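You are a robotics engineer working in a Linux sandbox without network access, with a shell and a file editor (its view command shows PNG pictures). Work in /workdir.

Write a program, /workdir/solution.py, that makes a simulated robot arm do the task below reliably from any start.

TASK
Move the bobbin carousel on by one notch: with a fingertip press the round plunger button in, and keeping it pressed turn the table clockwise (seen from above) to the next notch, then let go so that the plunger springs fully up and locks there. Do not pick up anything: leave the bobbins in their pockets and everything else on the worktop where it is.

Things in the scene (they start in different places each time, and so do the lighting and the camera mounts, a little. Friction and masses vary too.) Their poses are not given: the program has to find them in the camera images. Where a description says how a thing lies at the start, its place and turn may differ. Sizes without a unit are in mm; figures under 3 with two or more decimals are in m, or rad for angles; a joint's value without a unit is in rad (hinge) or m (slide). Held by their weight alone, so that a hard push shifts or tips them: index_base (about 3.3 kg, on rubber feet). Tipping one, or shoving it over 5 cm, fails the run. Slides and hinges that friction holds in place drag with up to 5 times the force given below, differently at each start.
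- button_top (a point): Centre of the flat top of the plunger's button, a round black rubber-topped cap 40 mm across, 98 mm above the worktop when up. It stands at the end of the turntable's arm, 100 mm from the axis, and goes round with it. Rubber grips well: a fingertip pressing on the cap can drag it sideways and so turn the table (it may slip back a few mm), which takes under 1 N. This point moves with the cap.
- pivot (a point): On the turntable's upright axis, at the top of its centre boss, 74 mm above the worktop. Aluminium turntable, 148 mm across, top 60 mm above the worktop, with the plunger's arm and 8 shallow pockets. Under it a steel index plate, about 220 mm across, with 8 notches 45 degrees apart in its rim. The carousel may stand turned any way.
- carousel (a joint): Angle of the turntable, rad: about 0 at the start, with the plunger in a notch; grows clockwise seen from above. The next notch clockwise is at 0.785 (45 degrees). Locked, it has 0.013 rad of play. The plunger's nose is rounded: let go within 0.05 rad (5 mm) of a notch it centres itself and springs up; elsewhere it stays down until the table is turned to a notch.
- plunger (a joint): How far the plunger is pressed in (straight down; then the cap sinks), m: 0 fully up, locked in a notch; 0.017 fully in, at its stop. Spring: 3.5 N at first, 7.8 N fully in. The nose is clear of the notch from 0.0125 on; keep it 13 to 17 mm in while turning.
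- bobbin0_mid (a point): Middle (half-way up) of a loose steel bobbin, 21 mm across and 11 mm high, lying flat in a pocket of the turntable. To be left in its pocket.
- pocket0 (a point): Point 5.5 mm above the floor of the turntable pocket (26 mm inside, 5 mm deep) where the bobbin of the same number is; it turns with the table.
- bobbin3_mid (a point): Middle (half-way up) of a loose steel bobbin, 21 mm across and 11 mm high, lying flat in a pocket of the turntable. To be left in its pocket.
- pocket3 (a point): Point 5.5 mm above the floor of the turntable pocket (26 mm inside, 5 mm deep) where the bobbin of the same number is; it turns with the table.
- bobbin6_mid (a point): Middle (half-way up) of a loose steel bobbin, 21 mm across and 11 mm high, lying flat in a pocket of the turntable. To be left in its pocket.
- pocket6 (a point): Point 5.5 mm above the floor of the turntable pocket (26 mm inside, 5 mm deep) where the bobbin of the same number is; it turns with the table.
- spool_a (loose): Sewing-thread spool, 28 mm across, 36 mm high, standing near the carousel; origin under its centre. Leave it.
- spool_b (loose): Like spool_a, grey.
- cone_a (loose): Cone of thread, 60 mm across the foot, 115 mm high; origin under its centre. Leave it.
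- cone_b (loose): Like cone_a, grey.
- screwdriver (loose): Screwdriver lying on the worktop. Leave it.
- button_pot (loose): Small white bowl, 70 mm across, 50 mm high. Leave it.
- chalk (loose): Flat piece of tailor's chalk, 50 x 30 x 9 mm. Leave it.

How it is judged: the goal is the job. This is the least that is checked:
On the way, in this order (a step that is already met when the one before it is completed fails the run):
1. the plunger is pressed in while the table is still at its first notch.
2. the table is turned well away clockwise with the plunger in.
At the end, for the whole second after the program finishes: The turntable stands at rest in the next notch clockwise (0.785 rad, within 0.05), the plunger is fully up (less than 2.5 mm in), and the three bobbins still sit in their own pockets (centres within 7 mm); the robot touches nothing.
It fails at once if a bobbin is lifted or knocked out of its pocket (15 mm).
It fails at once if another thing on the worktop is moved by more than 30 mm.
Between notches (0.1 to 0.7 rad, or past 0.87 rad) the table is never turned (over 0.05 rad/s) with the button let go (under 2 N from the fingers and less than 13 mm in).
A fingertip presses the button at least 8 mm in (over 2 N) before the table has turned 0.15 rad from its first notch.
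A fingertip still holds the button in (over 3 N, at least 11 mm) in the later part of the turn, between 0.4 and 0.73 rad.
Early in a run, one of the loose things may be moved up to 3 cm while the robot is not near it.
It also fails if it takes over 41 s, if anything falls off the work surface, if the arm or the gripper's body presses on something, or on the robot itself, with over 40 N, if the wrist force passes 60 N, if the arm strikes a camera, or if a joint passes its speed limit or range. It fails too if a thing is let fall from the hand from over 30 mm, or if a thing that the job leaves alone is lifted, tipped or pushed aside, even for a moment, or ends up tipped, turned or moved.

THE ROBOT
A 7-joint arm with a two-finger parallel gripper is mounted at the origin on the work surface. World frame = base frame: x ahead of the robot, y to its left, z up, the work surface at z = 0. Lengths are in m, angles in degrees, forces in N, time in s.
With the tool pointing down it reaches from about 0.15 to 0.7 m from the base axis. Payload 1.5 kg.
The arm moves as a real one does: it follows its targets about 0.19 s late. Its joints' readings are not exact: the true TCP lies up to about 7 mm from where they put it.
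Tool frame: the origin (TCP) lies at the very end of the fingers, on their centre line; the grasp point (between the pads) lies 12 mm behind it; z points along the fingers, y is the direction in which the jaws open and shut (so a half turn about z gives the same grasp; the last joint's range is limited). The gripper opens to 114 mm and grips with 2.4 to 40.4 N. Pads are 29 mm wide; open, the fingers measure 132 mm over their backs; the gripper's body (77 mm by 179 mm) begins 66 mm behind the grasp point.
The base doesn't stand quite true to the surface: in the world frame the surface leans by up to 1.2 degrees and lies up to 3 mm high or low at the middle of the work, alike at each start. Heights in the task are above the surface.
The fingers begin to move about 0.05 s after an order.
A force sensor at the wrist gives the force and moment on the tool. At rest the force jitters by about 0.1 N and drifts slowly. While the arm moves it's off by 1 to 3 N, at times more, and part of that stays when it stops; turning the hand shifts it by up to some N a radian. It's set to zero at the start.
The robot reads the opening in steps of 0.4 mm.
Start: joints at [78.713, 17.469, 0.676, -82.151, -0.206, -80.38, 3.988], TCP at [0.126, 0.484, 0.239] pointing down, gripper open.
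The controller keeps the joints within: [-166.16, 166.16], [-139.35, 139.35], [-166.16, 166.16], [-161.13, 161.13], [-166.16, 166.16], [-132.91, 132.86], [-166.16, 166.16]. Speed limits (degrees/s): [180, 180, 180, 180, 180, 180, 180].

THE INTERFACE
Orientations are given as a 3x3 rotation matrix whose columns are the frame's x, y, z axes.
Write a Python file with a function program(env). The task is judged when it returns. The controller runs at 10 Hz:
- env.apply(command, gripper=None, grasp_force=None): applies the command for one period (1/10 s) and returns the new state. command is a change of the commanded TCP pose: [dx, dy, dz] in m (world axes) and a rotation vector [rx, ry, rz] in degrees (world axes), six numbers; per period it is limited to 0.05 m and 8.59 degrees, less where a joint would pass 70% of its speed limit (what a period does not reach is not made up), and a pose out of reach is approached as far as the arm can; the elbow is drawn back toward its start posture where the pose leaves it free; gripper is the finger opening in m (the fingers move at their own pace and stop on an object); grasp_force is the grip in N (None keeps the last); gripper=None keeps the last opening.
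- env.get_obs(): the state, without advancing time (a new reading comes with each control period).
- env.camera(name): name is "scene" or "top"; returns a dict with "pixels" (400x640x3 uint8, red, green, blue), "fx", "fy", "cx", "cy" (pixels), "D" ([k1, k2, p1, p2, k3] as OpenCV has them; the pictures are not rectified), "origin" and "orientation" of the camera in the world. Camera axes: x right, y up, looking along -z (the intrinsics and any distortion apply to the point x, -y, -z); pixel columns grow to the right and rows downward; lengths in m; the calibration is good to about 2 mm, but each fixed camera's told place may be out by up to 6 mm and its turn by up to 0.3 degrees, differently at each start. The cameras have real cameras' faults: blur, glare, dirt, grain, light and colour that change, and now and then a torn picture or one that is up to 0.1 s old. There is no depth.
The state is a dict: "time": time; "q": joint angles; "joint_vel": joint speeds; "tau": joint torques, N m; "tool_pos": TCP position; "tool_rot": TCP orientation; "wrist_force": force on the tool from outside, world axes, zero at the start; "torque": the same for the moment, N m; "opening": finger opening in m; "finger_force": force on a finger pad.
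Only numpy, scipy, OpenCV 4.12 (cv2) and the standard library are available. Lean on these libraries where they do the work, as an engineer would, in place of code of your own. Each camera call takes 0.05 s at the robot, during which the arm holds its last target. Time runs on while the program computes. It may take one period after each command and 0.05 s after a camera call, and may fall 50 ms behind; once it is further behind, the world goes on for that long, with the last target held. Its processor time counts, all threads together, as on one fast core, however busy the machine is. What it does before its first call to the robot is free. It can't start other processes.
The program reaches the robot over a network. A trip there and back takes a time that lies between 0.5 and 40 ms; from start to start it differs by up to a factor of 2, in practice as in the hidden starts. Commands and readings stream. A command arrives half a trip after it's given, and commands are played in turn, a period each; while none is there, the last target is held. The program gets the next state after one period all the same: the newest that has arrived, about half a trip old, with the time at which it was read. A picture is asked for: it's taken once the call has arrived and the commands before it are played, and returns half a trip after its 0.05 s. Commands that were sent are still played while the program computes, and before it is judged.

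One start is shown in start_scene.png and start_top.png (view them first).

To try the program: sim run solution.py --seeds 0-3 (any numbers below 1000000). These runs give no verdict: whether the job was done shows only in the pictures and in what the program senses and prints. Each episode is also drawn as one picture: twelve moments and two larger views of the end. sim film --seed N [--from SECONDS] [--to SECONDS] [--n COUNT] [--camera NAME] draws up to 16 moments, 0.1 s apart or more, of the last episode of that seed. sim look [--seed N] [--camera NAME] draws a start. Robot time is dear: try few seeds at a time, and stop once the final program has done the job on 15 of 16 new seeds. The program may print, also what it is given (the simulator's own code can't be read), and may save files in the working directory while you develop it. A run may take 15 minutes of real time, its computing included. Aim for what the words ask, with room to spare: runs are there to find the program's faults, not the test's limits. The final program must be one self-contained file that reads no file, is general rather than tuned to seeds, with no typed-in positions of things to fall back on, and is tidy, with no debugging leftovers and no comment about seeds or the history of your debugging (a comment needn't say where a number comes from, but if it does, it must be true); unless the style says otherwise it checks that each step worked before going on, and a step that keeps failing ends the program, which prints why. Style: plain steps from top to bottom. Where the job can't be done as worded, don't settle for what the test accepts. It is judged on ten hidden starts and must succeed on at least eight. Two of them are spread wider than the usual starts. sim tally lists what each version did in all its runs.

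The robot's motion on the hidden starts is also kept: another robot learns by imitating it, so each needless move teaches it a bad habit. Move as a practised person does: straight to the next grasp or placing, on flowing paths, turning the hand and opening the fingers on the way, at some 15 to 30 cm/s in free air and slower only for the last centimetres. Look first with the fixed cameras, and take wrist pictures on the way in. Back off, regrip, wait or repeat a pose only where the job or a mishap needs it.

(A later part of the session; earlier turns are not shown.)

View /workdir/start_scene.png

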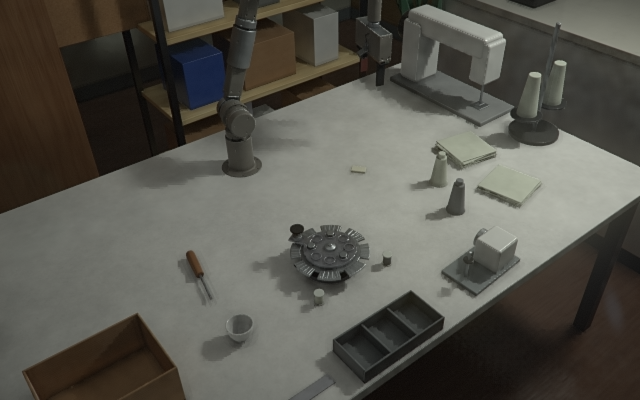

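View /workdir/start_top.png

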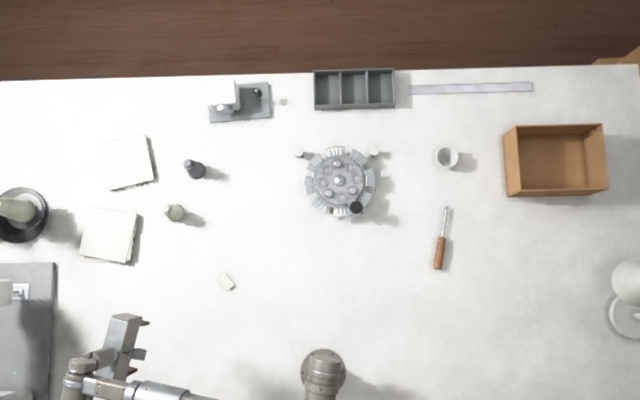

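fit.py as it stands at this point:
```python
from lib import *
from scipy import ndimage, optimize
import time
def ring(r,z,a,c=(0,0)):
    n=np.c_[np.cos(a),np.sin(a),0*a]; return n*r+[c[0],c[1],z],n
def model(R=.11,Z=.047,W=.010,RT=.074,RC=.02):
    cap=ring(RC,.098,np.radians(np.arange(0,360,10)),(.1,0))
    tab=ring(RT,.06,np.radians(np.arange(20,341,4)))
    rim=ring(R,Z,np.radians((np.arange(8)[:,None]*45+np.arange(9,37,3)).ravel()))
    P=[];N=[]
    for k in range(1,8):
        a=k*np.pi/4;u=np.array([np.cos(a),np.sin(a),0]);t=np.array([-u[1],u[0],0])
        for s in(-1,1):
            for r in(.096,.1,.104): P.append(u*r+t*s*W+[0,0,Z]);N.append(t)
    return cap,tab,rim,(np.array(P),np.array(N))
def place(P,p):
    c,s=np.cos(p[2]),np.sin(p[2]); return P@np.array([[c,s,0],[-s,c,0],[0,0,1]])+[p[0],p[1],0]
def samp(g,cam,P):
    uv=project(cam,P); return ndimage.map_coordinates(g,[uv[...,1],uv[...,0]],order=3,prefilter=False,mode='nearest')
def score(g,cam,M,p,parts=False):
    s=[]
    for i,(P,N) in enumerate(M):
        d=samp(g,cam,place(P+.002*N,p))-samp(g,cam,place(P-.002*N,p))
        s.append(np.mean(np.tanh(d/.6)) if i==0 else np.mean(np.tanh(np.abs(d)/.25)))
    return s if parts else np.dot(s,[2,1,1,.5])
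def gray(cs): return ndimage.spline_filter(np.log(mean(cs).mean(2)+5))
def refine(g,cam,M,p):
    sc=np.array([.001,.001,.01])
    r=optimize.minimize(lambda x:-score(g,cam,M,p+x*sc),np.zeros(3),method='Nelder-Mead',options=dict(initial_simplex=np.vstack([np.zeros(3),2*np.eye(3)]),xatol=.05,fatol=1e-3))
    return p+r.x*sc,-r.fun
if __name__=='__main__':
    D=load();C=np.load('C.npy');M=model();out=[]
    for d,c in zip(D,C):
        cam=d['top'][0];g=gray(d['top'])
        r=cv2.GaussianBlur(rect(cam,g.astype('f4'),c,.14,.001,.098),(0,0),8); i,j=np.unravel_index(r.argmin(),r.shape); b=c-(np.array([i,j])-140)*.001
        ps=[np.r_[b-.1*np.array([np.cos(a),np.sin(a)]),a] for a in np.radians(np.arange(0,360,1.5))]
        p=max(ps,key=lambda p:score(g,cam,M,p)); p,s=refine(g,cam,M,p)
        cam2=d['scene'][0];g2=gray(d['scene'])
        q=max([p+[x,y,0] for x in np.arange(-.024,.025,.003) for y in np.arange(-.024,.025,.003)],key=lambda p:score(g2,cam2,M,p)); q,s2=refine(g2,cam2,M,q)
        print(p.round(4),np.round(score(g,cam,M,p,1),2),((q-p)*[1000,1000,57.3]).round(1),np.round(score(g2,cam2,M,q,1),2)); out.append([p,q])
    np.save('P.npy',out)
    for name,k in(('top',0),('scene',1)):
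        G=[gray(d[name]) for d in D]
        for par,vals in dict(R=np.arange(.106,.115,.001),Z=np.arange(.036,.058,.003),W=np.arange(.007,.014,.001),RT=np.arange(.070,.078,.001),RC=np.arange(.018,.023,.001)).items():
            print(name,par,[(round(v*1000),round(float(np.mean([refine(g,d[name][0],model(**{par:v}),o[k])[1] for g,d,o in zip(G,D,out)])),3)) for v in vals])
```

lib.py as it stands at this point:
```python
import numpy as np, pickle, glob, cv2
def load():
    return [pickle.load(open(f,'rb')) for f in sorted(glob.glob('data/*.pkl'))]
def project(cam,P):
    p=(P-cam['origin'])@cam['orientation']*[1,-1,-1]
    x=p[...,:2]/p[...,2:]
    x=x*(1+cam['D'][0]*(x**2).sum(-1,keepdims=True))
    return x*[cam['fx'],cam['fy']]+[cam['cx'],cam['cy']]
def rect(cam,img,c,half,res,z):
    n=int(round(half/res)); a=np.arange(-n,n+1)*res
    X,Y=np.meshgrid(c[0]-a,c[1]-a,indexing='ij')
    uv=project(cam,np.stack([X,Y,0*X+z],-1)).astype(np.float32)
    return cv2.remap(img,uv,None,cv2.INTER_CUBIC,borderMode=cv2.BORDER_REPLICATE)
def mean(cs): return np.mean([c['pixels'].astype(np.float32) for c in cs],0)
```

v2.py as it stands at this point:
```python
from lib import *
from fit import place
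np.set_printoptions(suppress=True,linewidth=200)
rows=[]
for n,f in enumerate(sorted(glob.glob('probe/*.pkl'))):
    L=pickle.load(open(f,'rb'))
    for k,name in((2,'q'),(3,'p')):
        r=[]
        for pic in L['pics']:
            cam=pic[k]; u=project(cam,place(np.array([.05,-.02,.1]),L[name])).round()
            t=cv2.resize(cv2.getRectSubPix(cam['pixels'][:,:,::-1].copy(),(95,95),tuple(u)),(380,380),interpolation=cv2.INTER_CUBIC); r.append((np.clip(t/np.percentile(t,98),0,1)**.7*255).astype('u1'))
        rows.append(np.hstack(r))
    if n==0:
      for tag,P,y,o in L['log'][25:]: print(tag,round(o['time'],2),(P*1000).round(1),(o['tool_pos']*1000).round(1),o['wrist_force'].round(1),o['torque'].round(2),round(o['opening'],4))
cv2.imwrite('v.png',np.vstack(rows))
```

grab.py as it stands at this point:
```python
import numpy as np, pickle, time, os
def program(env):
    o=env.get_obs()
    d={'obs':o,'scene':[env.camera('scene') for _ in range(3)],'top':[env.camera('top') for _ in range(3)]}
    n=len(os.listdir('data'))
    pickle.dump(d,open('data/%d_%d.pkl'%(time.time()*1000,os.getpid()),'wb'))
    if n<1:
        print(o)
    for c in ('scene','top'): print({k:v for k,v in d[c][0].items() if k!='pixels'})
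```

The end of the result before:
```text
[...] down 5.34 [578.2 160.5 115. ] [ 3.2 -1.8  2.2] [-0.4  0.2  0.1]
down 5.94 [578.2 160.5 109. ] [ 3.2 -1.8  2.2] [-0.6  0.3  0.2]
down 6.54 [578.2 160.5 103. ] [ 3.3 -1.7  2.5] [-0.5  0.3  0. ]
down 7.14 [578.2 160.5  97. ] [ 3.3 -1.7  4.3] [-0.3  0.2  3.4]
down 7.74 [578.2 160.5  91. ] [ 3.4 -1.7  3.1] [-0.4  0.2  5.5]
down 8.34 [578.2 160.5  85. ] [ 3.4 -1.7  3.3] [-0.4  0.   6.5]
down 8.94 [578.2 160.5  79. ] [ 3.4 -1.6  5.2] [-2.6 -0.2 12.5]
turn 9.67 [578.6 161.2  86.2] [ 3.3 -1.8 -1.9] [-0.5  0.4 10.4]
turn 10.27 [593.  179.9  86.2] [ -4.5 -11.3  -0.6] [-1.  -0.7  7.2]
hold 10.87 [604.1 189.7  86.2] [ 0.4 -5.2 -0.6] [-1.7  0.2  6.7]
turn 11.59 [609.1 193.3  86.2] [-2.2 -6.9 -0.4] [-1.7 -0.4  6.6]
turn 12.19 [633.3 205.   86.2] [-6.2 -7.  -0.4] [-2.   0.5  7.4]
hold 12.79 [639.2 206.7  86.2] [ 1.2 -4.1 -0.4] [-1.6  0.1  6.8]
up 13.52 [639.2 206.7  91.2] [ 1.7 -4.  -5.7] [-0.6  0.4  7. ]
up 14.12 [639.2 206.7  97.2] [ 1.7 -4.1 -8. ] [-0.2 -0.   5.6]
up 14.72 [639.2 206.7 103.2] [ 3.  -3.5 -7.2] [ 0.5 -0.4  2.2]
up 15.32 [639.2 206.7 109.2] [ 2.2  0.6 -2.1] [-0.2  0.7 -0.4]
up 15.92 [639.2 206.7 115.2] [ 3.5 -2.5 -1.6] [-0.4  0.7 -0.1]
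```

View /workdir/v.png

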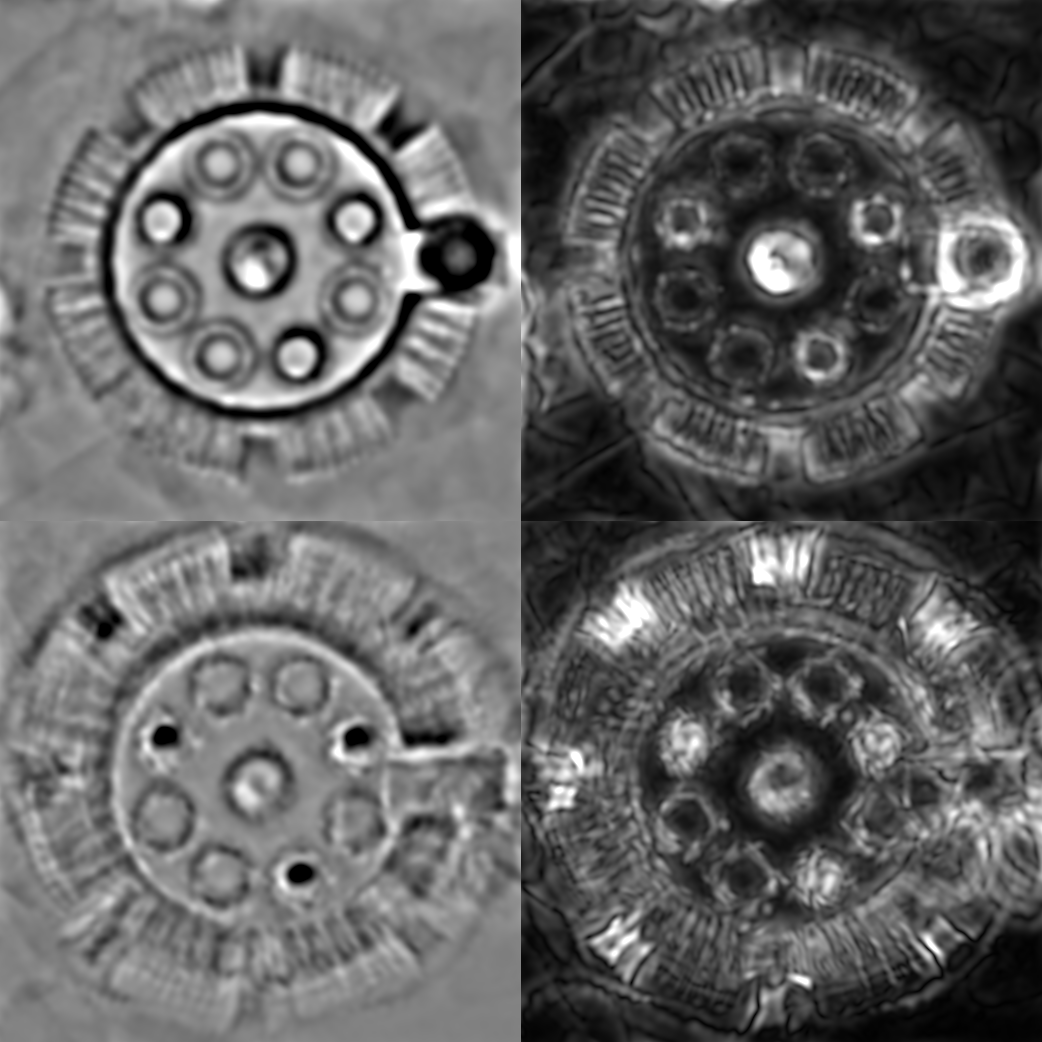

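```bash
cd /workdir; cat > solution.py <<'E'
"""Index the bobbin carousel by one notch: press the plunger, turn, let go.

The fixed cameras find the carousel, the wrist force finds the plunger's stop,
and the pockets, followed in the pictures, tell how far the table has turned.
"""
from collections import deque

import cv2
import numpy as np
from scipy import ndimage, optimize
from scipy.spatial.transform import Rotation

DT = 0.1
NOTCH = np.pi / 4

# The carousel, in its own frame: origin under the axis, x toward the button.
ARM, CAP_RADIUS, CAP_Z, STROKE = 0.100, 0.020, 0.098, 0.017
TABLE_RADIUS, TABLE_Z = 0.074, 0.060
PLATE_RADIUS, PLATE_Z, NOTCH_HALF_WIDTH = 0.111, 0.052, 0.010
POCKET_CIRCLE, POCKET_Z = 0.052, 0.064

TOUCH_FORCE, STOP_FORCE = 2.0, 9.5   # N: on the spring, on the stop
HOLD_DEPTH = 0.0155                  # how far the plunger is kept in while turning
CLEARANCE = 0.020                    # slow approach begins this far over the cap
FREE_SPEED, TOUCH_SPEED, STOP_SPEED = 0.28, 0.030, 0.012
AIM = 0.018                          # rad from the notch at which to let go
CATCH = 0.05                         # rad from which the plunger centres itself


class StepFailed(Exception):
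    """A step did not work; the message says why."""


# ---------------------------------------------------------------- geometry

def radial(angle):
    """Horizontal unit vector(s) at the given heading(s)."""
    return np.stack([np.cos(angle), np.sin(angle), np.zeros_like(angle)], -1)


def place(points, pose):
    """Carousel-frame points in the world, for a pose (x, y, heading)."""
    c, s = np.cos(pose[2]), np.sin(pose[2])
    return points @ np.array([[c, s, 0], [-s, c, 0], [0, 0, 1]]) + [pose[0], pose[1], 0]


def outlines():
    """Edge points and their normals for the cap, table, plate rim and notch sides."""
    def circle(centre, radius, degrees):
        normals = radial(np.radians(degrees))
        return centre + radius * normals, normals

    teeth = np.add.outer(np.arange(0, 360, 45), np.arange(9, 37, 3)).ravel()
    angle, side, reach = (a.ravel() for a in np.meshgrid(
        NOTCH * np.arange(1, 8), [-1, 1], [0.097, 0.101, 0.105]))
    across = side[:, None] * radial(angle + np.pi / 2)
    sides = reach[:, None] * radial(angle) + NOTCH_HALF_WIDTH * across + [0, 0, PLATE_Z]
    return [circle([ARM, 0, CAP_Z], CAP_RADIUS, np.arange(0, 360, 10)),
            circle([0, 0, TABLE_Z], TABLE_RADIUS, np.arange(20, 341, 4)),
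            circle([0, 0, PLATE_Z], PLATE_RADIUS, teeth),
            (sides, across)]


OUTLINES = outlines()


# ------------------------------------------------------------------ vision

class View:
    """Log-brightness picture from a fixed camera, read at points in the world."""

    def __init__(self, env, name, frames=1):
        shots = [env.camera(name) for _ in range(frames)]
        greys = [cv2.cvtColor(s["pixels"].astype(np.float32), cv2.COLOR_RGB2GRAY) for s in shots]
        self.image = np.log(np.median(greys, axis=0) + 5)
        self.cam = shots[0]

    def at(self, points):
        cam = self.cam
        local = (points - cam["origin"]) @ cam["orientation"] * [1, -1, -1]
        xy = local[..., :2] / local[..., 2:]
        xy *= 1 + cam["D"][0] * (xy ** 2).sum(-1, keepdims=True)
        return ndimage.map_coordinates(
            self.image, [xy[..., 1] * cam["fy"] + cam["cy"], xy[..., 0] * cam["fx"] + cam["cx"]],
            order=1, mode="nearest")


def match(view, poses):
    """How well the picture's edges agree with the carousel at each pose, up to 1."""
    scores = []
    for points, normals in OUTLINES:
        pairs = np.array([points + 0.002 * normals, points - 0.002 * normals])
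        grey = view.at(np.array([place(pairs, pose) for pose in poses]))
        step = grey[:, 0] - grey[:, 1]
        # The cap is darker than what is round it; metal edges may go either way.
        scores.append(np.tanh(np.abs(step) / 0.2 if scores else step / 0.5).mean(1))
    return np.average(scores, axis=0, weights=[2, 2, 2, 1])


def best_fit(view, poses):
    """Refine the best of the trial poses; returns the pose and its match."""
    start = poses[np.argmax(match(view, poses))]
    scale = np.array([0.001, 0.001, 0.01])
    fit = optimize.minimize(
        lambda x: -match(view, [start + x * scale])[0], np.zeros(3), method="Nelder-Mead",
        options={"initial_simplex": np.vstack([np.zeros(3), 2 * np.eye(3)]),
                 "xatol": 0.1, "fatol": 1e-3})
    return start + fit.x * scale, -fit.fun


def dark_spots(view, count):
    """The places within reach that look most like the black cap."""
    cell = 0.004
    x, y = np.meshgrid(np.arange(0.15, 0.80, cell), np.arange(-0.50, 0.50, cell))
    grey = view.at(np.stack([x, y, np.full_like(x, CAP_Z)], -1))
    inside = cv2.GaussianBlur(grey, (0, 0), 0.4 * CAP_RADIUS / cell)
    around = [np.roll(inside, np.rint(1.5 * CAP_RADIUS / cell * d[:2]).astype(int), (0, 1))
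              for d in radial(np.arange(12) * np.pi / 6)]
    darkness = np.sort(around, axis=0)[2] - inside
    peaks = np.flatnonzero(darkness == ndimage.maximum_filter(darkness, 9))
    peaks = peaks[np.argsort(-darkness.flat[peaks])[:count]]
    return np.c_[x.flat[peaks], y.flat[peaks]]


class Gauge:
    """Tells the table's angle in one camera by following its eight pockets.

    Pockets and bobbins are round, so each looks the same wherever it is carried.
    """

    def __init__(self, view, pose):
        self.pose = pose
        x, y = np.mgrid[-0.018:0.0181:0.002, -0.018:0.0181:0.002]
        self.patch = np.stack([x, y, np.full_like(x, POCKET_Z)], -1)[np.hypot(x, y) < 0.0175]
        # Orthonormal basis of smooth shading over a patch, which is discounted.
        self.shading = np.linalg.qr(np.c_[np.ones(len(self.patch)), self.patch[:, :2]])[0]
        self.start = self.pockets(view, np.zeros(1))[0]

    def pockets(self, view, angles):
        headings = self.pose[2] - angles[:, None] + NOTCH * (np.arange(8) + 0.5)
        centres = POCKET_CIRCLE * radial(headings) + [*self.pose[:2], 0]
        grey = view.at(centres[:, :, None] + self.patch)
        grey -= grey @ self.shading @ self.shading.T
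        return grey / (np.linalg.norm(grey, axis=-1, keepdims=True) + 1e-6)

    def likeness(self, view, angles):
        """Likeness to the start picture at each angle; hidden pockets count for little."""
        correlation = (self.pockets(view, angles) * self.start).sum(-1)
        return (np.maximum(correlation, 0) ** 3).mean(1)
E
cat > t1.py <<'E'
from solution import *
import solution as S, pickle, glob, time
np.set_printoptions(suppress=True,linewidth=200)
class E:
    def __init__(s,l): s.l=list(l)
    def camera(s,n): return s.l.pop(0)
def V(l): return View(E(l),'',len(l))
if __name__=='__main__':
  P=np.load('P.npy')
  for f,p in zip(sorted(glob.glob('data/*.pkl')),P):
    d=pickle.load(open(f,'rb'));t=time.process_time();v=V(d['top'])
    r=[best_fit(v,[np.r_[c-ARM*radial(a)[:2],a] for a in np.radians(np.arange(0,360,3.))]) for c in dark_spots(v,4)]
    q=max(r,key=lambda x:x[1])[0]
    v2=V(d['scene']); q2,s2=best_fit(v2,[q+[x,y,0] for x in np.arange(-.032,.033,.004) for y in np.arange(-.032,.033,.004)])
    print(np.round([x[1] for x in r],2),((q-p[0])*[1e3,1e3,57.3]).round(1),round(s2,2),((q2-p[1])*[1e3,1e3,57.3]).round(1),round(time.process_time()-t,2))
  for f in sorted(glob.glob('probe/*.pkl')):
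    L=pickle.load(open(f,'rb'));A=np.radians(np.arange(-10,60,.2))
    for n,k,pp in(('scene',2,'q'),('top',3,'p')):
        v=V(L[n]);g=Gauge(v,best_fit(v,[L[pp]])[0]);print(n,[(round(np.degrees(A[l.argmax()]),1).item(),round(l.max(),2).item()) for l in [g.likeness(V([p[k]]),A) for p in L['pics']]])
E
OMP_NUM_THREADS=1 python3 t1.py
```

```text
[0.67 0.25 0.26 0.22] [-0.4 -0.2  0.1] 0.75 [ 1.7 -1.6 -1.1] 0.15
[0.65 0.28 0.18 0.22] [-0.3  0.4 -0.1] 0.7 [ 1.1 -0.9  0.7] 0.14
[0.5  0.15 0.21 0.24] [-0.1  0.7  0.2] 0.75 [ 0.3 -0.3 -0.2] 0.13
[0.62 0.19 0.2  0.23] [-0.8  0.9  0.5] 0.76 [ 0.9  0.6 -0.1] 0.13
[0.66 0.21 0.17 0.25] [-0.6 -0.2  0.1] 0.76 [ 1.  -1.4 -0.9] 0.14
[0.58 0.26 0.22 0.18] [-0.5 -0.2  0.2] 0.7 [ 0.4  1.6 -0.9] 0.12
[0.58 0.28 0.24 0.27] [-0.3 -0.5 -0.2] 0.75 [-0.3  0.9  0.2] 0.14
[0.27 0.22 0.61 0.19] [-0.5 -0.2  0.3] 0.73 [ 1.7 -0.9 -0.7] 0.13
[0.7  0.22 0.18 0.15] [-0.3  0.7 -0.4] 0.7 [ 0.1 -0.2  0.6] 0.13
[0.56 0.27 0.27 0.33] [0.  0.4 0. ] 0.78 [ 0.5 -0.1 -0.1] 0.13
[0.64 0.25 0.19 0.23] [-0.3  0.   0.1] 0.75 [ 0.7 -0.5 -0.8] 0.14
[0.44 0.23 0.18 0.2 ] [-0.4  0.5  0.1] 0.77 [ 1.  -1.7 -1.2] 0.14
[0.58 0.24 0.27 0.3 ] [ 0.1 -0.3  0. ] 0.55 [ 1.1 -2.2 -0.8] 0.12
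[0.52 0.35 0.2  0.24] [0.  0.5 0.3] 0.75 [-0.4  0.4  0.1] 0.13
[0.56 0.28 0.24 0.2 ] [-0.1  0.7  0.3] 0.74 [ 1.5 -1.1 -0.6] 0.12
[0.29 0.54 0.25 0.26] [ 0.5 -0.4 -0.1] 0.73 [ 0.3 -1.5 -0.5] 0.13
scene [(-0.0, 0.9599999785423279), (-0.2, 0.7099999785423279), (22.2, 0.5199999809265137), (45.2, 0.46000000834465027), (45.6, 0.44999998807907104)]
top [(-0.0, 0.28999999165534973), (-0.0, 0.2199999988079071), (22.6, 0.23999999463558197), (45.6, 0.1899999976158142), (46.0, 0.2199999988079071)]
scene [(-0.0, 0.9200000166893005), (-0.2, 0.8500000238418579), (19.4, 0.6000000238418579), (42.0, 0.5400000214576721), (45.2, 0.5099999904632568)]
top [(-0.2, 0.07999999821186066), (-0.4, 0.30000001192092896), (19.8, 0.18000000715255737), (41.2, 0.17000000178813934), (44.4, 0.11999999731779099)]
scene [(-0.0, 0.9800000190734863), (-0.0, 0.800000011920929), (20.6, 0.6100000143051147), (42.4, 0.5299999713897705), (44.2, 0.5199999809265137)]
top [(0.2, 0.6299999952316284), (0.8, 0.5), (20.0, 0.3799999952316284), (42.8, 0.4300000071525574), (44.0, 0.4300000071525574)]
```

```bash
cd /workdir; python3 - <<'E'
s=open('solution.py').read()
s=s.replace("from collections import deque\n\n","")
s=s.replace('''

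class Gauge:''','''

def find_carousel(env):
    """Returns the carousel's pose and a gauge of its angle for each camera that saw it."""
    for _ in range(3):
        top, scene = View(env, "top", 3), View(env, "scene", 3)
        top_pose, top_match = best_fit(top, [
            np.r_[cap - ARM * radial(a)[:2], a]
            for cap in dark_spots(top, 8) for a in np.radians(np.arange(0, 360, 3))])
        shifts = np.arange(-0.036, 0.037, 0.004)
        scene_pose, scene_match = best_fit(
            scene, [top_pose + [dx, dy, 0] for dx in shifts for dy in shifts])
        if top_match + scene_match > 2 * GOOD_MATCH or top_match > GOOD_MATCH:
            break
    else:
        raise StepFailed("the carousel was not found in the pictures")

    pose, gauges = top_pose, {}
    if scene_match > GOOD_MATCH:
        # The oblique camera is as good as the top one across its line of sight, poor along it.
        sight = np.r_[top_pose[:2] - scene.cam["origin"][:2], 0]
        sight /= np.linalg.norm(sight)
        gap = scene_pose - top_pose
        pose = top_pose + 0.5 * gap - 0.35 * (gap @ sight) * sight
        gauges["scene"] = Gauge(scene, scene_pose)
    gauges["top"] = Gauge(top, top_pose)
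    return pose, gauges, scene.cam["origin"]


class Gauge:''')
s=s.replace('''

class StepFailed''','''GOOD_MATCH = 0.42                    # edge match that clutter does not reach
CLEAR_LIKENESS, LEAST_LIKENESS = 0.25, 0.05


class StepFailed''')
s+='''

def table_angle(env, gauges, guess):
    """The table's clockwise angle, searched for round a guess."""
    angles = guess + np.arange(-0.30, 0.30, 0.004)
    for _ in range(3):
        likeness = 0
        for name, gauge in gauges.items():
            likeness = likeness + gauge.likeness(View(env, name), angles)
            if likeness.max() > CLEAR_LIKENESS:
                break
        if likeness.max() > LEAST_LIKENESS:
            return angles[likeness.argmax()]
    raise StepFailed("the turntable's pockets cannot be seen")


# ------------------------------------------------------------------ motion

class Hand:
    """The closed hand, pointing down; keeps the commanded pose and the last state."""

    def __init__(self, env):
        self.env = env
        self.state = env.get_obs()
        self.pos = np.array(self.state["tool_pos"])
        self.rot = np.array(self.state["tool_rot"])
        self.yaw = np.arctan2(self.rot[1, 0], self.rot[0, 0])

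    def move(self, pos, yaw):
        """Command a pose for one period."""
        rot = np.column_stack([radial(yaw), radial(yaw - np.pi / 2), [0, 0, -1]])
        turn = Rotation.from_matrix(rot @ self.rot.T).as_rotvec(degrees=True)
        self.state = self.env.apply(np.r_[pos - self.pos, turn], gripper=0.0)
        self.pos, self.rot, self.yaw = pos, rot, yaw

    def rise(self, dz):
        self.move(self.pos + [0, 0, dz], self.yaw)

    def swing(self, pivot, angle, dz=0.0):
        """One period clockwise round an upright axis, turning the hand alike."""
        arm = Rotation.from_euler("z", -angle).apply(self.pos - pivot)
        self.move(pivot + arm + [0, 0, dz], self.yaw - angle)

    @property
    def height(self):
        return self.state["tool_pos"][2]

    @property
    def lift(self):
        """Upward force on the fingertip, with the sensor's offset still in it."""
        return self.state["wrist_force"][2]


def fly_to(hand, goal, yaw):
    """One curve that stays high over the worktop and ends going straight down, slowly."""
    start, start_yaw = hand.pos, hand.yaw
    over = np.r_[goal[:2], start[2]]
    t = np.linspace(0, 1, 400)[:, None]
    path = np.c_[start[:2] + (over - start)[:2] * (1 - (1 - t) ** 3),
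                 start[2] + (goal - over)[2] * t ** 4]
    along = np.r_[0, np.cumsum(np.linalg.norm(np.diff(path, axis=0), axis=1))]
    done = speed = 0.0
    while done < along[-1]:
        left = along[-1] - done
        speed = min(FREE_SPEED, speed + 0.7 * DT, TOUCH_SPEED + 2.5 * left,
                    np.sqrt(TOUCH_SPEED ** 2 + 0.7 * left))
        done += speed * DT
        hand.move(np.array([np.interp(done, along, axis) for axis in path.T]),
                  start_yaw + (yaw - start_yaw) * ease(min(1.0, 1.1 * done / along[-1])))


def ease(t):
    return t * t * (3 - 2 * t)


def press(hand, travel):
    """Push the button down to its stop, `travel` below first touch; returns the stop's height."""
    free, touch = [hand.lift], None
    while hand.pos[2] > CAP_Z - STROKE - 0.020:
        near_stop = touch is not None and touch - hand.pos[2] > travel - 0.004
        hand.rise(-(STOP_SPEED if near_stop else TOUCH_SPEED) * DT)
        force = hand.lift - np.median(free[-3:])
        if touch is None and force < TOUCH_FORCE:
            free.append(hand.lift)
        elif force < TOUCH_FORCE / 2:
            touch = None
        elif touch is None:
            touch = hand.height
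        elif force > STOP_FORCE and touch - hand.height > travel - 0.004 or force > 2 * STOP_FORCE:
            if touch - hand.height < travel - 0.007:
                raise StepFailed("the fingertip met something that does not give like the button")
            return hand.height
    raise StepFailed("the fingertip did not find the button")


def turn_to_notch(env, hand, gauges, pivot, stop, angle):
    """With the button held in, carry the table from `angle` to the notch."""
    hold = stop + STROKE - HOLD_DEPTH

    def swing(step):
        hand.swing(pivot, step, 0.25 * (hold - hand.height))

    hand.rise(hold - hand.pos[2])

    # Most of the way in one sweep, which runs out at a creep.
    sweep = NOTCH - 0.02 - angle
    steps = [0.0]
    if sweep > 0.1:
        t = np.linspace(0, 0.95, int(6 + 12 * sweep))
        steps = list(sweep * np.diff(ease(t)) / ease(t[-1]))
        for step in steps:
            swing(step)

    # The arm gives and the rubber slips, so the last millimetres go by sight.
    for _ in range(30):
        error = NOTCH - table_angle(env, gauges, NOTCH)
        under_way = steps[-1] + 0.5 * sum(steps[-2:-1])
        if abs(error) < AIM and abs(error - under_way) < AIM:
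            return
        steps.append(np.clip(0.6 * (error - under_way), -0.025, 0.025))
        swing(steps[-1])
    raise StepFailed("the table does not follow the fingertip to the notch")


def let_go(hand, stop):
    """Lift off the button; returns whether it followed the fingertip up."""
    pushes = []
    while hand.pos[2] < stop + STROKE + CLEARANCE + 0.015:
        hand.rise((0.04 if hand.height < stop + STROKE - 0.004 else 0.10) * DT)
        if 0.009 < hand.height - stop < STROKE:
            pushes.append(hand.lift)
    for dz in (0.005, 0.002, 0.0):
        hand.rise(dz)
    return max(pushes, default=hand.lift) - hand.lift > TOUCH_FORCE


# -------------------------------------------------------------------- task

def index_carousel(env):
    # 1. Find the carousel and its button.
    pose, gauges, eye = find_carousel(env)
    axis = np.r_[pose[:2], 0]
    button = place(np.array([ARM, 0, CAP_Z]), pose)

    # 2. Close the hand on the way to the button. Its yaw is such that the turn ends
    #    with its narrow side to the scene camera, where it hides the fewest pockets.
    hand = Hand(env)
    yaw = np.arctan2(eye[1] - axis[1], eye[0] - axis[0]) + np.pi / 2 + NOTCH
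    yaw = hand.yaw + (yaw - hand.yaw + np.pi / 2) % np.pi - np.pi / 2
    fly_to(hand, button + [0, 0, CLEARANCE], yaw)

    angle, travel = 0.0, STROKE
    for _ in range(3):
        # 3. Press the plunger in.
        stop = press(hand, travel)

        # 4. Turn the table. The axis is shifted as the commands are from the readings.
        pivot = axis + (hand.pos - hand.state["tool_pos"]) * [1, 1, 0]
        turn_to_notch(env, hand, gauges, pivot, stop, angle)

        # 5. Let go, and check that the plunger has locked in the new notch.
        sprang_up = let_go(hand, stop)
        angle = table_angle(env, gauges, NOTCH)
        if sprang_up and abs(angle - NOTCH) < CATCH:
            print(f"Locked in the next notch, seen at {angle:.3f} rad.")
            return
        travel = STROKE if sprang_up else STROKE - 0.0125
    raise StepFailed("the plunger does not lock in the next notch")


def program(env):
    try:
        index_carousel(env)
    except StepFailed as why:
        print(f"Stopped: {why}.")
'''
open('solution.py','w').write(s)
E
cat > mk.py <<'E'
import sys
s=open('solution.py').read()
s+='''
import pickle,time,os
np.set_printoptions(suppress=True,linewidth=200)
_p=program
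class Rec:
    def __init__(s,e): s.e=e;s.log=[];s.pics=[];s.t=0
    def get_obs(s): return s.e.get_obs()
    def apply(s,c,**k):
        o=s.e.apply(c,**k);s.log.append((np.array(c),o));s.t=o['time'];return o
    def camera(s,n):
        c=s.e.camera(n);s.pics.append((s.t,n,c));return c
def wrap(n):
    f=globals()[n]
    def g(*a):
        r=f(*a);EV.append((n,R.t,r if n!='find_carousel' else r[0]));return r
    globals()[n]=g
EV=[]
for n in('find_carousel','fly_to','press','table_angle','turn_to_notch','let_go'): wrap(n)
'''+(sys.argv[1] if len(sys.argv)>1 else '')+'''
def program(env):
    global R
    R=Rec(env);_p(R)
    print(' '.join('%s@%.1f=%s'%(n[:3],t,'' if r is None else np.round(r,3)) for n,t,r in EV))
    tp=[e for e in EV if e[0]=='press'];tt=[e for e in EV if e[0]=='turn_to_notch']
    if tp and tt:
        o=[o for c,o in R.log if tp[0][1]<o['time']<=tt[0][1]]
        print('depth',np.round([17-(x['tool_pos'][2]-tp[0][2])*1e3 for x in o],1));print('Flat',np.round([np.hypot(*x['wrist_force'][:2]) for x in o],1).max(),'Fz',np.round([x['wrist_force'][2] for x in o],0))
    fin=[env.camera(n) for n in('scene','top') for _ in range(3)]
    pickle.dump(dict(log=R.log,pics=R.pics,ev=EV,fin=fin),open('runs/%d_%d.pkl'%(time.time()*1000,os.getpid()),'wb'))
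'''
open('dbg.py','w').write(s)
E
mkdir -p runs; python3 mk.py; sim run dbg.py --seeds 1-4
```

```text
seed 1: stopped at 9.07 s: the program stopped with an error, or used up its computing time (9.07 s, 0.12 s of it while the program computed)
  peaks (forces smoothed over 0.04 s; joint_speed as a share of its limit): {'wrist_N': 12.79, 'joint_speed': 0.25}
  printed:
    Traceback (most recent call last):
    numpy._core._exceptions._UFuncOutputCastingError: Cannot cast ufunc 'multiply' output from dtype('float64') to dtype('bool') with casting rule 'same_kind'
    
    During handling of the above exception, another exception occurred:
    
    Traceback (most recent call last):
      File "/workdir/dbg.py", line 374, in program
        print(' '.join('%s@%.1f=%s'%(n[:3],t,'' if r is None else np.round(r,3)) for n,t,r in EV))
              ~~~~~~~~^^^^^^^^^^^^^^^^^^^^^^^^^^^^^^^^^^^^^^^^^^^^^^^^^^^^^^^^^^^^^^^^^^^^^^^^^^^
      File "/workdir/dbg.py", line 374, in <genexpr>
        print(' '.join('%s@%.1f=%s'%(n[:3],t,'' if r is None else np.round(r,3)) for n,t,r in EV))
                                                                  ~~~~~~~~^^^^^
    numpy._core._exceptions._UFuncOutputCastingError: Cannot cast ufunc 'multiply' output from dtype('float64') to dtype('bool') with casting rule 'same_kind'
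    Locked in the next notch, seen at 0.769 rad.
seed 2: stopped at 8.51 s: the program stopped with an error, or used up its computing time (8.51 s, 0.11 s of it while the program computed)
  peaks (forces smoothed over 0.04 s; joint_speed as a share of its limit): {'wrist_N': 15.1, 'joint_speed': 0.37}
  printed:
    Traceback (most recent call last):
    numpy._core._exceptions._UFuncOutputCastingError: Cannot cast ufunc 'multiply' output from dtype('float64') to dtype('bool') with casting rule 'same_kind'
    
    During handling of the above exception, another exception occurred:
    
    Traceback (most recent call last):
      File "/workdir/dbg.py", line 374, in program
        print(' '.join('%s@%.1f=%s'%(n[:3],t,'' if r is None else np.round(r,3)) for n,t,r in EV))
              ~~~~~~~~^^^^^^^^^^^^^^^^^^^^^^^^^^^^^^^^^^^^^^^^^^^^^^^^^^^^^^^^^^^^^^^^^^^^^^^^^^^
      File "/workdir/dbg.py", line 374, in <genexpr>
        print(' '.join('%s@%.1f=%s'%(n[:3],t,'' if r is None else np.round(r,3)) for n,t,r in EV))
                                                                  ~~~~~~~~^^^^^
    numpy._core._exceptions._UFuncOutputCastingError: Cannot cast ufunc 'multiply' output from dtype('float64') to dtype('bool') with casting rule 'same_kind'
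    Locked in the next notch, seen at 0.793 rad.
seed 3: stopped at 9.77 s: the program stopped with an error, or used up its computing time (9.77 s, 0.09 s of it while the program computed)
  peaks (forces smoothed over 0.04 s; joint_speed as a share of its limit): {'wrist_N': 14.44, 'joint_speed': 0.3}
  printed:
    Traceback (most recent call last):
    numpy._core._exceptions._UFuncOutputCastingError: Cannot cast ufunc 'multiply' output from dtype('float64') to dtype('bool') with casting rule 'same_kind'
    
    During handling of the above exception, another exception occurred:
    
    Traceback (most recent call last):
      File "/workdir/dbg.py", line 374, in program
        print(' '.join('%s@%.1f=%s'%(n[:3],t,'' if r is None else np.round(r,3)) for n,t,r in EV))
              ~~~~~~~~^^^^^^^^^^^^^^^^^^^^^^^^^^^^^^^^^^^^^^^^^^^^^^^^^^^^^^^^^^^^^^^^^^^^^^^^^^^
      File "/workdir/dbg.py", line 374, in <genexpr>
        print(' '.join('%s@%.1f=%s'%(n[:3],t,'' if r is None else np.round(r,3)) for n,t,r in EV))
                                                                  ~~~~~~~~^^^^^
    numpy._core._exceptions._UFuncOutputCastingError: Cannot cast ufunc 'multiply' output from dtype('float64') to dtype('bool') with casting rule 'same_kind'
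    Locked in the next notch, seen at 0.801 rad.
seed 4: stopped at 8.55 s: the program stopped with an error, or used up its computing time (8.55 s, 0.11 s of it while the program computed)
  peaks (forces smoothed over 0.04 s; joint_speed as a share of its limit): {'wrist_N': 16.95, 'joint_speed': 0.31}
  printed:
    Traceback (most recent call last):
    numpy._core._exceptions._UFuncOutputCastingError: Cannot cast ufunc 'multiply' output from dtype('float64') to dtype('bool') with casting rule 'same_kind'
    
    During handling of the above exception, another exception occurred:
    
    Traceback (most recent call last):
      File "/workdir/dbg.py", line 374, in program
        print(' '.join('%s@%.1f=%s'%(n[:3],t,'' if r is None else np.round(r,3)) for n,t,r in EV))
              ~~~~~~~~^^^^^^^^^^^^^^^^^^^^^^^^^^^^^^^^^^^^^^^^^^^^^^^^^^^^^^^^^^^^^^^^^^^^^^^^^^^
      File "/workdir/dbg.py", line 374, in <genexpr>
        print(' '.join('%s@%.1f=%s'%(n[:3],t,'' if r is None else np.round(r,3)) for n,t,r in EV))
                                                                  ~~~~~~~~^^^^^
    numpy._core._exceptions._UFuncOutputCastingError: Cannot cast ufunc 'multiply' output from dtype('float64') to dtype('bool') with casting rule 'same_kind'
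    Locked in the next notch, seen at 0.785 rad.
seed 1 drawn, picture: /workdir/pics/film_23_1.png
seed 2 drawn, picture: /workdir/pics/film_23_2.png
seed 3 drawn, picture: /workdir/pics/film_23_3.png
seed 4 drawn, picture: /workdir/pics/film_23_4.png
4 run
```

```bash
cd /workdir; sed -i 's/np.round(r,3)/np.round(np.array(r,float),3)/' mk.py; python3 mk.py
cat > chk.py <<'E'
from t1 import *
import sys
rows=[]
for f in sorted(glob.glob('runs/*.pkl'))[-int(sys.argv[1]):]:
    L=pickle.load(open(f,'rb'));p=L['ev'][0][2]
    v=V([c for t,n,c in L['pics'][:6] if n=='scene']);sh=np.arange(-.036,.037,.004)
    q,m=best_fit(v,[p+[x,y,0] for x in sh for y in sh]); w=V(L['fin'][:3]);P,N=OUTLINES[0]
    def cap(w,a0):
        A=a0+np.arange(-.1,.1,.005);Z=np.arange(-.018,.006,.001)
        s=np.array([[np.tanh((w.at(place(P+.002*N+[0,0,z],q-[0,0,a]))-w.at(place(P-.002*N+[0,0,z],q-[0,0,a])))/.5).mean() for z in Z] for a in A]);i,j=np.unravel_index(s.argmax(),s.shape);return np.round([A[i],Z[j]*1e3,s.max()],3)
    print(p.round(2),round(m,2),cap(v,0),cap(w,NOTCH),'T=%.1f'%L['log'][-1][1]['time'])
    from lib import project
    tt=[e for e in L['ev'] if e[0]=='turn_to_notch']
    mid=[c for t,n,c in L['pics'] if n=='scene' and (not tt or t<=tt[0][1])][-1]
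    r=[]
    for cam in(v.cam,mid,L['fin'][0]):
        u=project(cam,np.r_[q[:2],.085]).round();t=cv2.resize(cv2.getRectSubPix(cam['pixels'][:,:,::-1].copy(),(110,100),tuple(u)),(308,280),interpolation=cv2.INTER_CUBIC);r.append((np.clip(t/np.percentile(t,98),0,1)**.7*255).astype('u1'))
    rows.append(np.hstack(r))
if len(rows)%2: rows.append(rows[0]*0)
cv2.imwrite('v.png',np.vstack([np.hstack(rows[i:i+2]) for i in range(0,len(rows),2)]))
E
sim run dbg.py --seeds 3,5,6,7 || true; python3 chk.py 4
```

View /workdir/v.png

```text
seed 3: ran (11.46 s, 0.09 s of it while the program computed)
  peaks (forces smoothed over 0.04 s; joint_speed as a share of its limit): {'wrist_N': 14.44, 'joint_speed': 0.3}
  printed:
    Locked in the next notch, seen at 0.801 rad.
    fin@0.0=[ 0.564 -0.147  0.138] fly@4.3= pre@6.0=0.086 tab@7.5=0.653 tab@7.7=0.709 tab@7.9=0.729 tab@8.1=0.761 tab@8.3=0.793 tur@8.3= let@9.7=1.0 tab@9.7=0.801
    depth [17.1 17.1 16.9 16.7 15.1 14.5 14.2 14.1 14.2 14.5 14.7 14.7 14.2 15.2 16.4 16.5 16.5 16.4 16.4]
    Flat 2.0 Fz [14. 14. 10.  6.  7.  6.  6.  7.  6.  7.  7.  6.  6.  7. 10. 12. 11. 11. 10.]
seed 5: ran (10.6 s, 0.1 s of it while the program computed)
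  peaks (forces smoothed over 0.04 s; joint_speed as a share of its limit): {'wrist_N': 12.45, 'joint_speed': 0.25}
  printed:
    Locked in the next notch, seen at 0.801 rad.
    fin@0.0=[0.627 0.115 4.965] fly@3.9= pre@5.6=0.085 tab@7.1=0.685 tab@7.2=0.725 tab@7.4=0.765 tab@7.6=0.773 tur@7.6= let@8.8=1.0 tab@8.8=0.801
    depth [17.1 17.1 17.  16.9 16.9 16.8 16.5 16.2 15.9 15.6 15.4 15.2 15.1 15.1 15.1 15.1 15.2 15.2]
    Flat 2.3 Fz [12. 12. 10.  8.  8.  7.  7.  7.  6.  7.  7.  6.  6.  6.  6.  7.  7.  6.]
seed 6: ran (10.65 s, 0.12 s of it while the program computed)
  peaks (forces smoothed over 0.04 s; joint_speed as a share of its limit): {'wrist_N': 14.25, 'joint_speed': 0.31}
  printed:
    Locked in the next notch, seen at 0.793 rad.
    fin@0.0=[ 0.511 -0.054  5.409] fly@4.1= pre@5.7=0.086 tab@7.2=0.677 tab@7.3=0.729 tab@7.5=0.757 tab@7.7=0.773 tur@7.7= let@8.9=1.0 tab@8.9=0.793
    depth [17.1 17.1 16.9 16.9 16.7 16.3 16.1 15.8 15.7 15.5 15.4 15.3 15.3 15.3 15.3 15.3 15.3 15.3]
    Flat 2.0 Fz [14. 13.  9.  8.  7.  8.  7.  6.  7.  7.  6.  6.  7.  7.  7.  7.  7.  7.]
seed 7: ran (10.61 s, 0.1 s of it while the program computed)
  peaks (forces smoothed over 0.04 s; joint_speed as a share of its limit): {'wrist_N': 14.23, 'joint_speed': 0.26}
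  printed:
    Locked in the next notch, seen at 0.797 rad.
    fin@0.0=[0.602 0.145 4.338] fly@3.6= pre@5.3=0.085 tab@6.8=0.669 tab@6.9=0.713 tab@7.1=0.741 tab@7.3=0.757 tab@7.4=0.757 tab@7.6=0.769 tur@7.6= let@8.9=1.0 tab@8.9=0.797
    depth [17.1 17.1 16.9 16.8 16.5 16.2 15.9 15.6 15.4 15.3 15.3 15.3 15.2 15.3 15.3 15.3 15.3 15.2 15.1 15. ]
    Flat 2.1 Fz [14. 14.  9.  7.  7.  7.  7.  6.  6.  7.  6.  7.  7.  7.  7.  7.  7.  7.  7.  7.]
seed 3 drawn, picture: /workdir/pics/film_27_3.png
seed 5 drawn, picture: /workdir/pics/film_27_5.png
seed 6 drawn, picture: /workdir/pics/film_27_6.png
seed 7 drawn, picture: /workdir/pics/film_27_7.png
4 run
[ 0.56 -0.15  0.14] 0.7 [0.005 0.    0.713] [0.805 1.    0.715] T=9.7
[0.63 0.12 4.96] 0.73 [-0.005  1.     0.672] [0.795 2.    0.815] T=8.8
[ 0.51 -0.05  5.41] 0.71 [ 0.    -2.     0.829] [ 0.805 -2.     0.825] T=8.9
[0.6  0.14 4.34] 0.76 [-0.02   1.     0.825] [ 0.82  -2.     0.909] T=8.9
```

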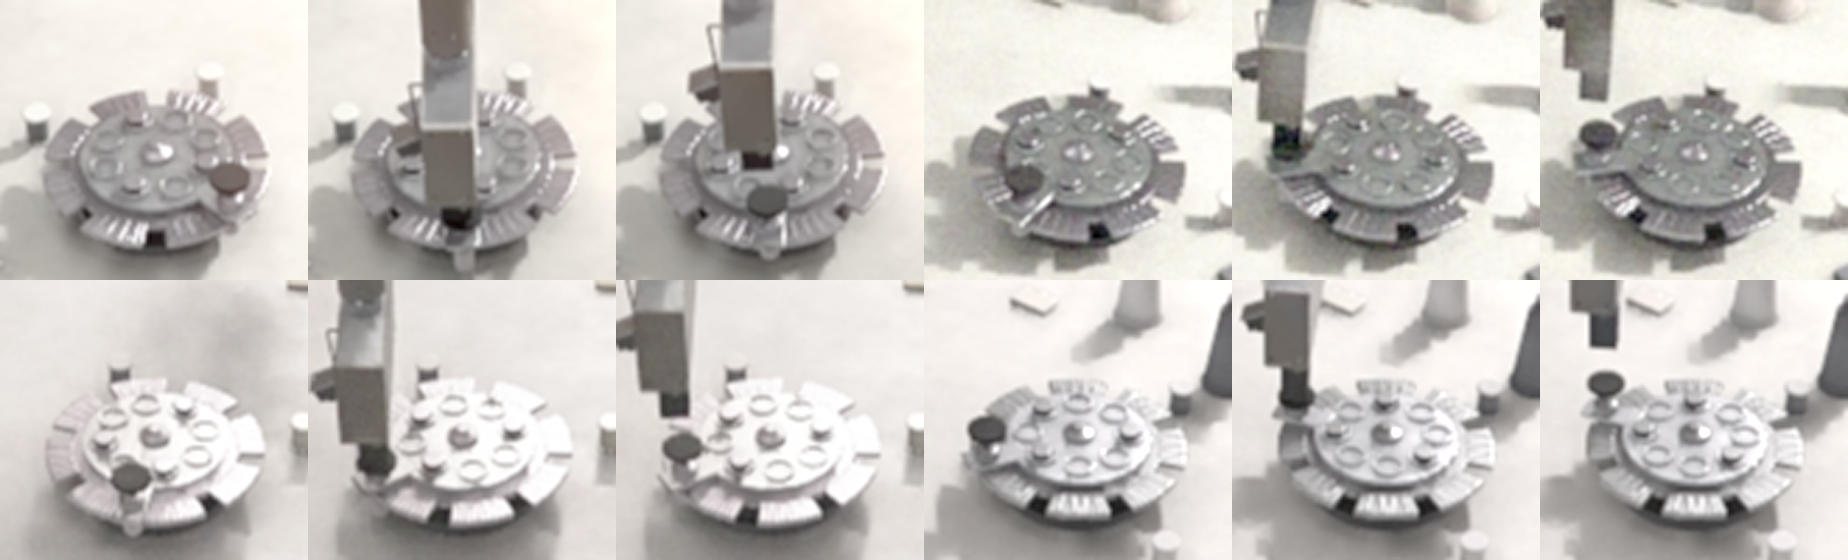

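```bash
cd /workdir; cat > v4.py <<'E'
from t1 import *
import sys
for n,f in enumerate(sorted(glob.glob('runs/*.pkl'))[-int(sys.argv[1]):]):
    L=pickle.load(open(f,'rb'));p=L['ev'][0][2];T={}
    for e in L['ev']: T.setdefault(e[0],e[1])
    t=np.array([o['time'] for c,o in L['log']]);X=np.array([o['tool_pos'] for c,o in L['log']]);F=np.array([o['wrist_force'] for c,o in L['log']])
    a=np.unwrap(np.arctan2(X[:,1]-p[1],X[:,0]-p[0]));i=np.searchsorted(t,T['press']);a=a[i]-a;j=np.searchsorted(t,T['turn_to_notch'])
    print('\n',p.round(2),'land',((X[i]-place(np.array([.1,0,.081]),p))*1e3).round(1),'q7',round(L['log'][i][1]['q'][6]))
    if n<2:
        print('v',(np.linalg.norm(np.diff(X,axis=0),axis=1)/np.diff(t)*100).round().astype(int).tolist()); print('Fz',F[:i+1,2].round(1).tolist())
    print('ang',a[j-5:j+12].round(3));print('z',((X[j-5:j+12,2]-X[i,2])*1e3).round(1));print('Fz',F[j-5:j+12,2].round(1))
E
python3 v4.py 4
```

View /workdir/pics/film_27_3.png

```text

 [ 0.56 -0.15  0.14] land [ 3.9 -2.2  4.9] q7 -109
v [2, 10, 16, 22, 26, 27, 28, 28, 28, 28, 28, 28, 28, 28, 28, 28, 28, 28, 28, 28, 29, 28, 28, 28, 28, 28, 28, 28, 28, 28, 29, 23, 19, 16, 13, 11, 8, 6, 5, 4, 3, 3, 3, 3, 2, 3, 3, 3, 2, 1, 1, 1, 1, 0, 0, 0, 0, 0, 2, 2, 6, 7, 7, 8, 8, 8, 7, 7, 6, 3, 1, 1, 2, 0, 0, 1, 3, 3, 4, 5, 5, 7, 11, 11, 9, 5]
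Fz [0.0, -0.0, -0.6, -0.5, -0.7, -0.7, -0.3, -0.5, 0.5, -0.3, 0.2, 0.0, 0.0, -1.0, 0.0, -0.0, -0.9, -0.4, 0.2, -0.1, -0.7, -1.1, 0.0, -0.7, -0.7, 0.2, -0.6, -0.5, -0.1, 0.3, 0.7, 0.5, 0.1, -0.3, 0.1, -0.2, -0.5, -0.3, -0.1, 0.1, -0.1, -0.0, -0.5, -0.4, 1.9, 3.2, 3.9, 4.6, 5.3, 5.6, 6.4, 6.8, 6.9, 8.8, 11.9]
ang [0.596 0.65  0.715 0.743 0.764 0.789 0.795 0.795 0.796 0.798 0.799 0.8   0.807 0.825 0.839 0.848 0.851]
z [ 1.8  0.6  0.5  0.5  0.6  0.6  0.6  0.8  1.8  4.4  7.8 11.4 16.4 20.4 27.5 38.3 49.1]
Fz [ 7.2  9.8 11.7 11.4 10.6 10.4  9.3  6.6  6.2  5.7  4.6  3.5  2.7 -1.  -0.1  0.   0.6]

 [0.63 0.12 4.96] land [ 3.7 -2.2  4. ] q7 -84
v [2, 9, 16, 22, 26, 27, 28, 28, 28, 28, 28, 28, 28, 28, 28, 28, 28, 28, 29, 28, 28, 28, 28, 28, 28, 28, 29, 23, 19, 16, 13, 11, 8, 6, 4, 4, 3, 3, 3, 3, 2, 3, 3, 3, 2, 1, 1, 1, 1, 1, 0, 0, 0, 0, 3, 4, 6, 7, 7, 8, 8, 8, 7, 6, 5, 3, 2, 1, 0, 1, 2, 3, 4, 5, 5, 7, 11, 10, 9, 5]
Fz [-0.2, -0.2, -0.4, -0.6, 0.5, 0.4, 0.8, -0.2, -0.2, -0.3, -0.2, -0.3, 0.2, -0.1, 0.7, 0.8, 0.1, -0.3, 0.6, 0.2, 0.3, 0.7, 0.1, 0.1, 0.3, -0.1, 1.4, 1.6, -0.3, -0.3, -0.3, -0.5, -0.5, -0.5, -0.0, 0.3, 0.2, -0.1, 0.1, 0.2, 0.3, 3.8, 4.1, 4.6, 5.1, 6.0, 6.7, 7.0, 7.0, 6.9, 9.8]
ang [0.556 0.62  0.675 0.732 0.763 0.781 0.787 0.788 0.8   0.806 0.813 0.826 0.839 0.827 0.79  0.799 0.795]
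z [ 1.9  1.9  1.9  1.9  1.8  1.8  1.9  2.9  4.7  7.7 11.5 15.5 19.7 26.9 37.2 47.5 56. ]
Fz [ 6.2  6.1  6.4  6.7  6.9  6.4  6.1  5.9  5.4  5.   3.5  1.2 -0.5 -0.5  0.1  0.   0.1]

 [ 0.51 -0.05  5.41] land [ 3.7 -2.2  4.8] q7 -110
ang [0.555 0.617 0.668 0.721 0.751 0.77  0.776 0.778 0.792 0.802 0.807 0.813 0.841 0.835 0.811 0.812 0.806]
z [ 1.7  1.7  1.7  1.7  1.7  1.7  1.9  3.2  5.2  8.  11.8 16.1 20.6 28.1 38.2 48.3 56.3]
Fz [ 7.2  7.1  6.8  7.2  6.6  6.6  6.4  6.4  5.3  5.   2.3  1.7 -0.4 -0.  -0.   0.7  0.6]

 [0.6  0.14 4.34] land [ 3.6 -2.2  3.7] q7 -81
ang [0.671 0.723 0.751 0.766 0.768 0.778 0.789 0.792 0.797 0.8   0.811 0.825 0.869 0.881 0.861 0.842 0.824]
z [ 1.7  1.7  1.7  1.8  1.9  2.   2.   3.2  5.4  8.7 12.9 16.7 19.4 27.1 37.3 47.6 55.7]
Fz [ 6.6  6.5  6.6  6.9  6.9  6.8  6.4  6.2  5.8  4.5  3.3  2.8 -1.6 -0.7  0.1  0.4  0.2]
```

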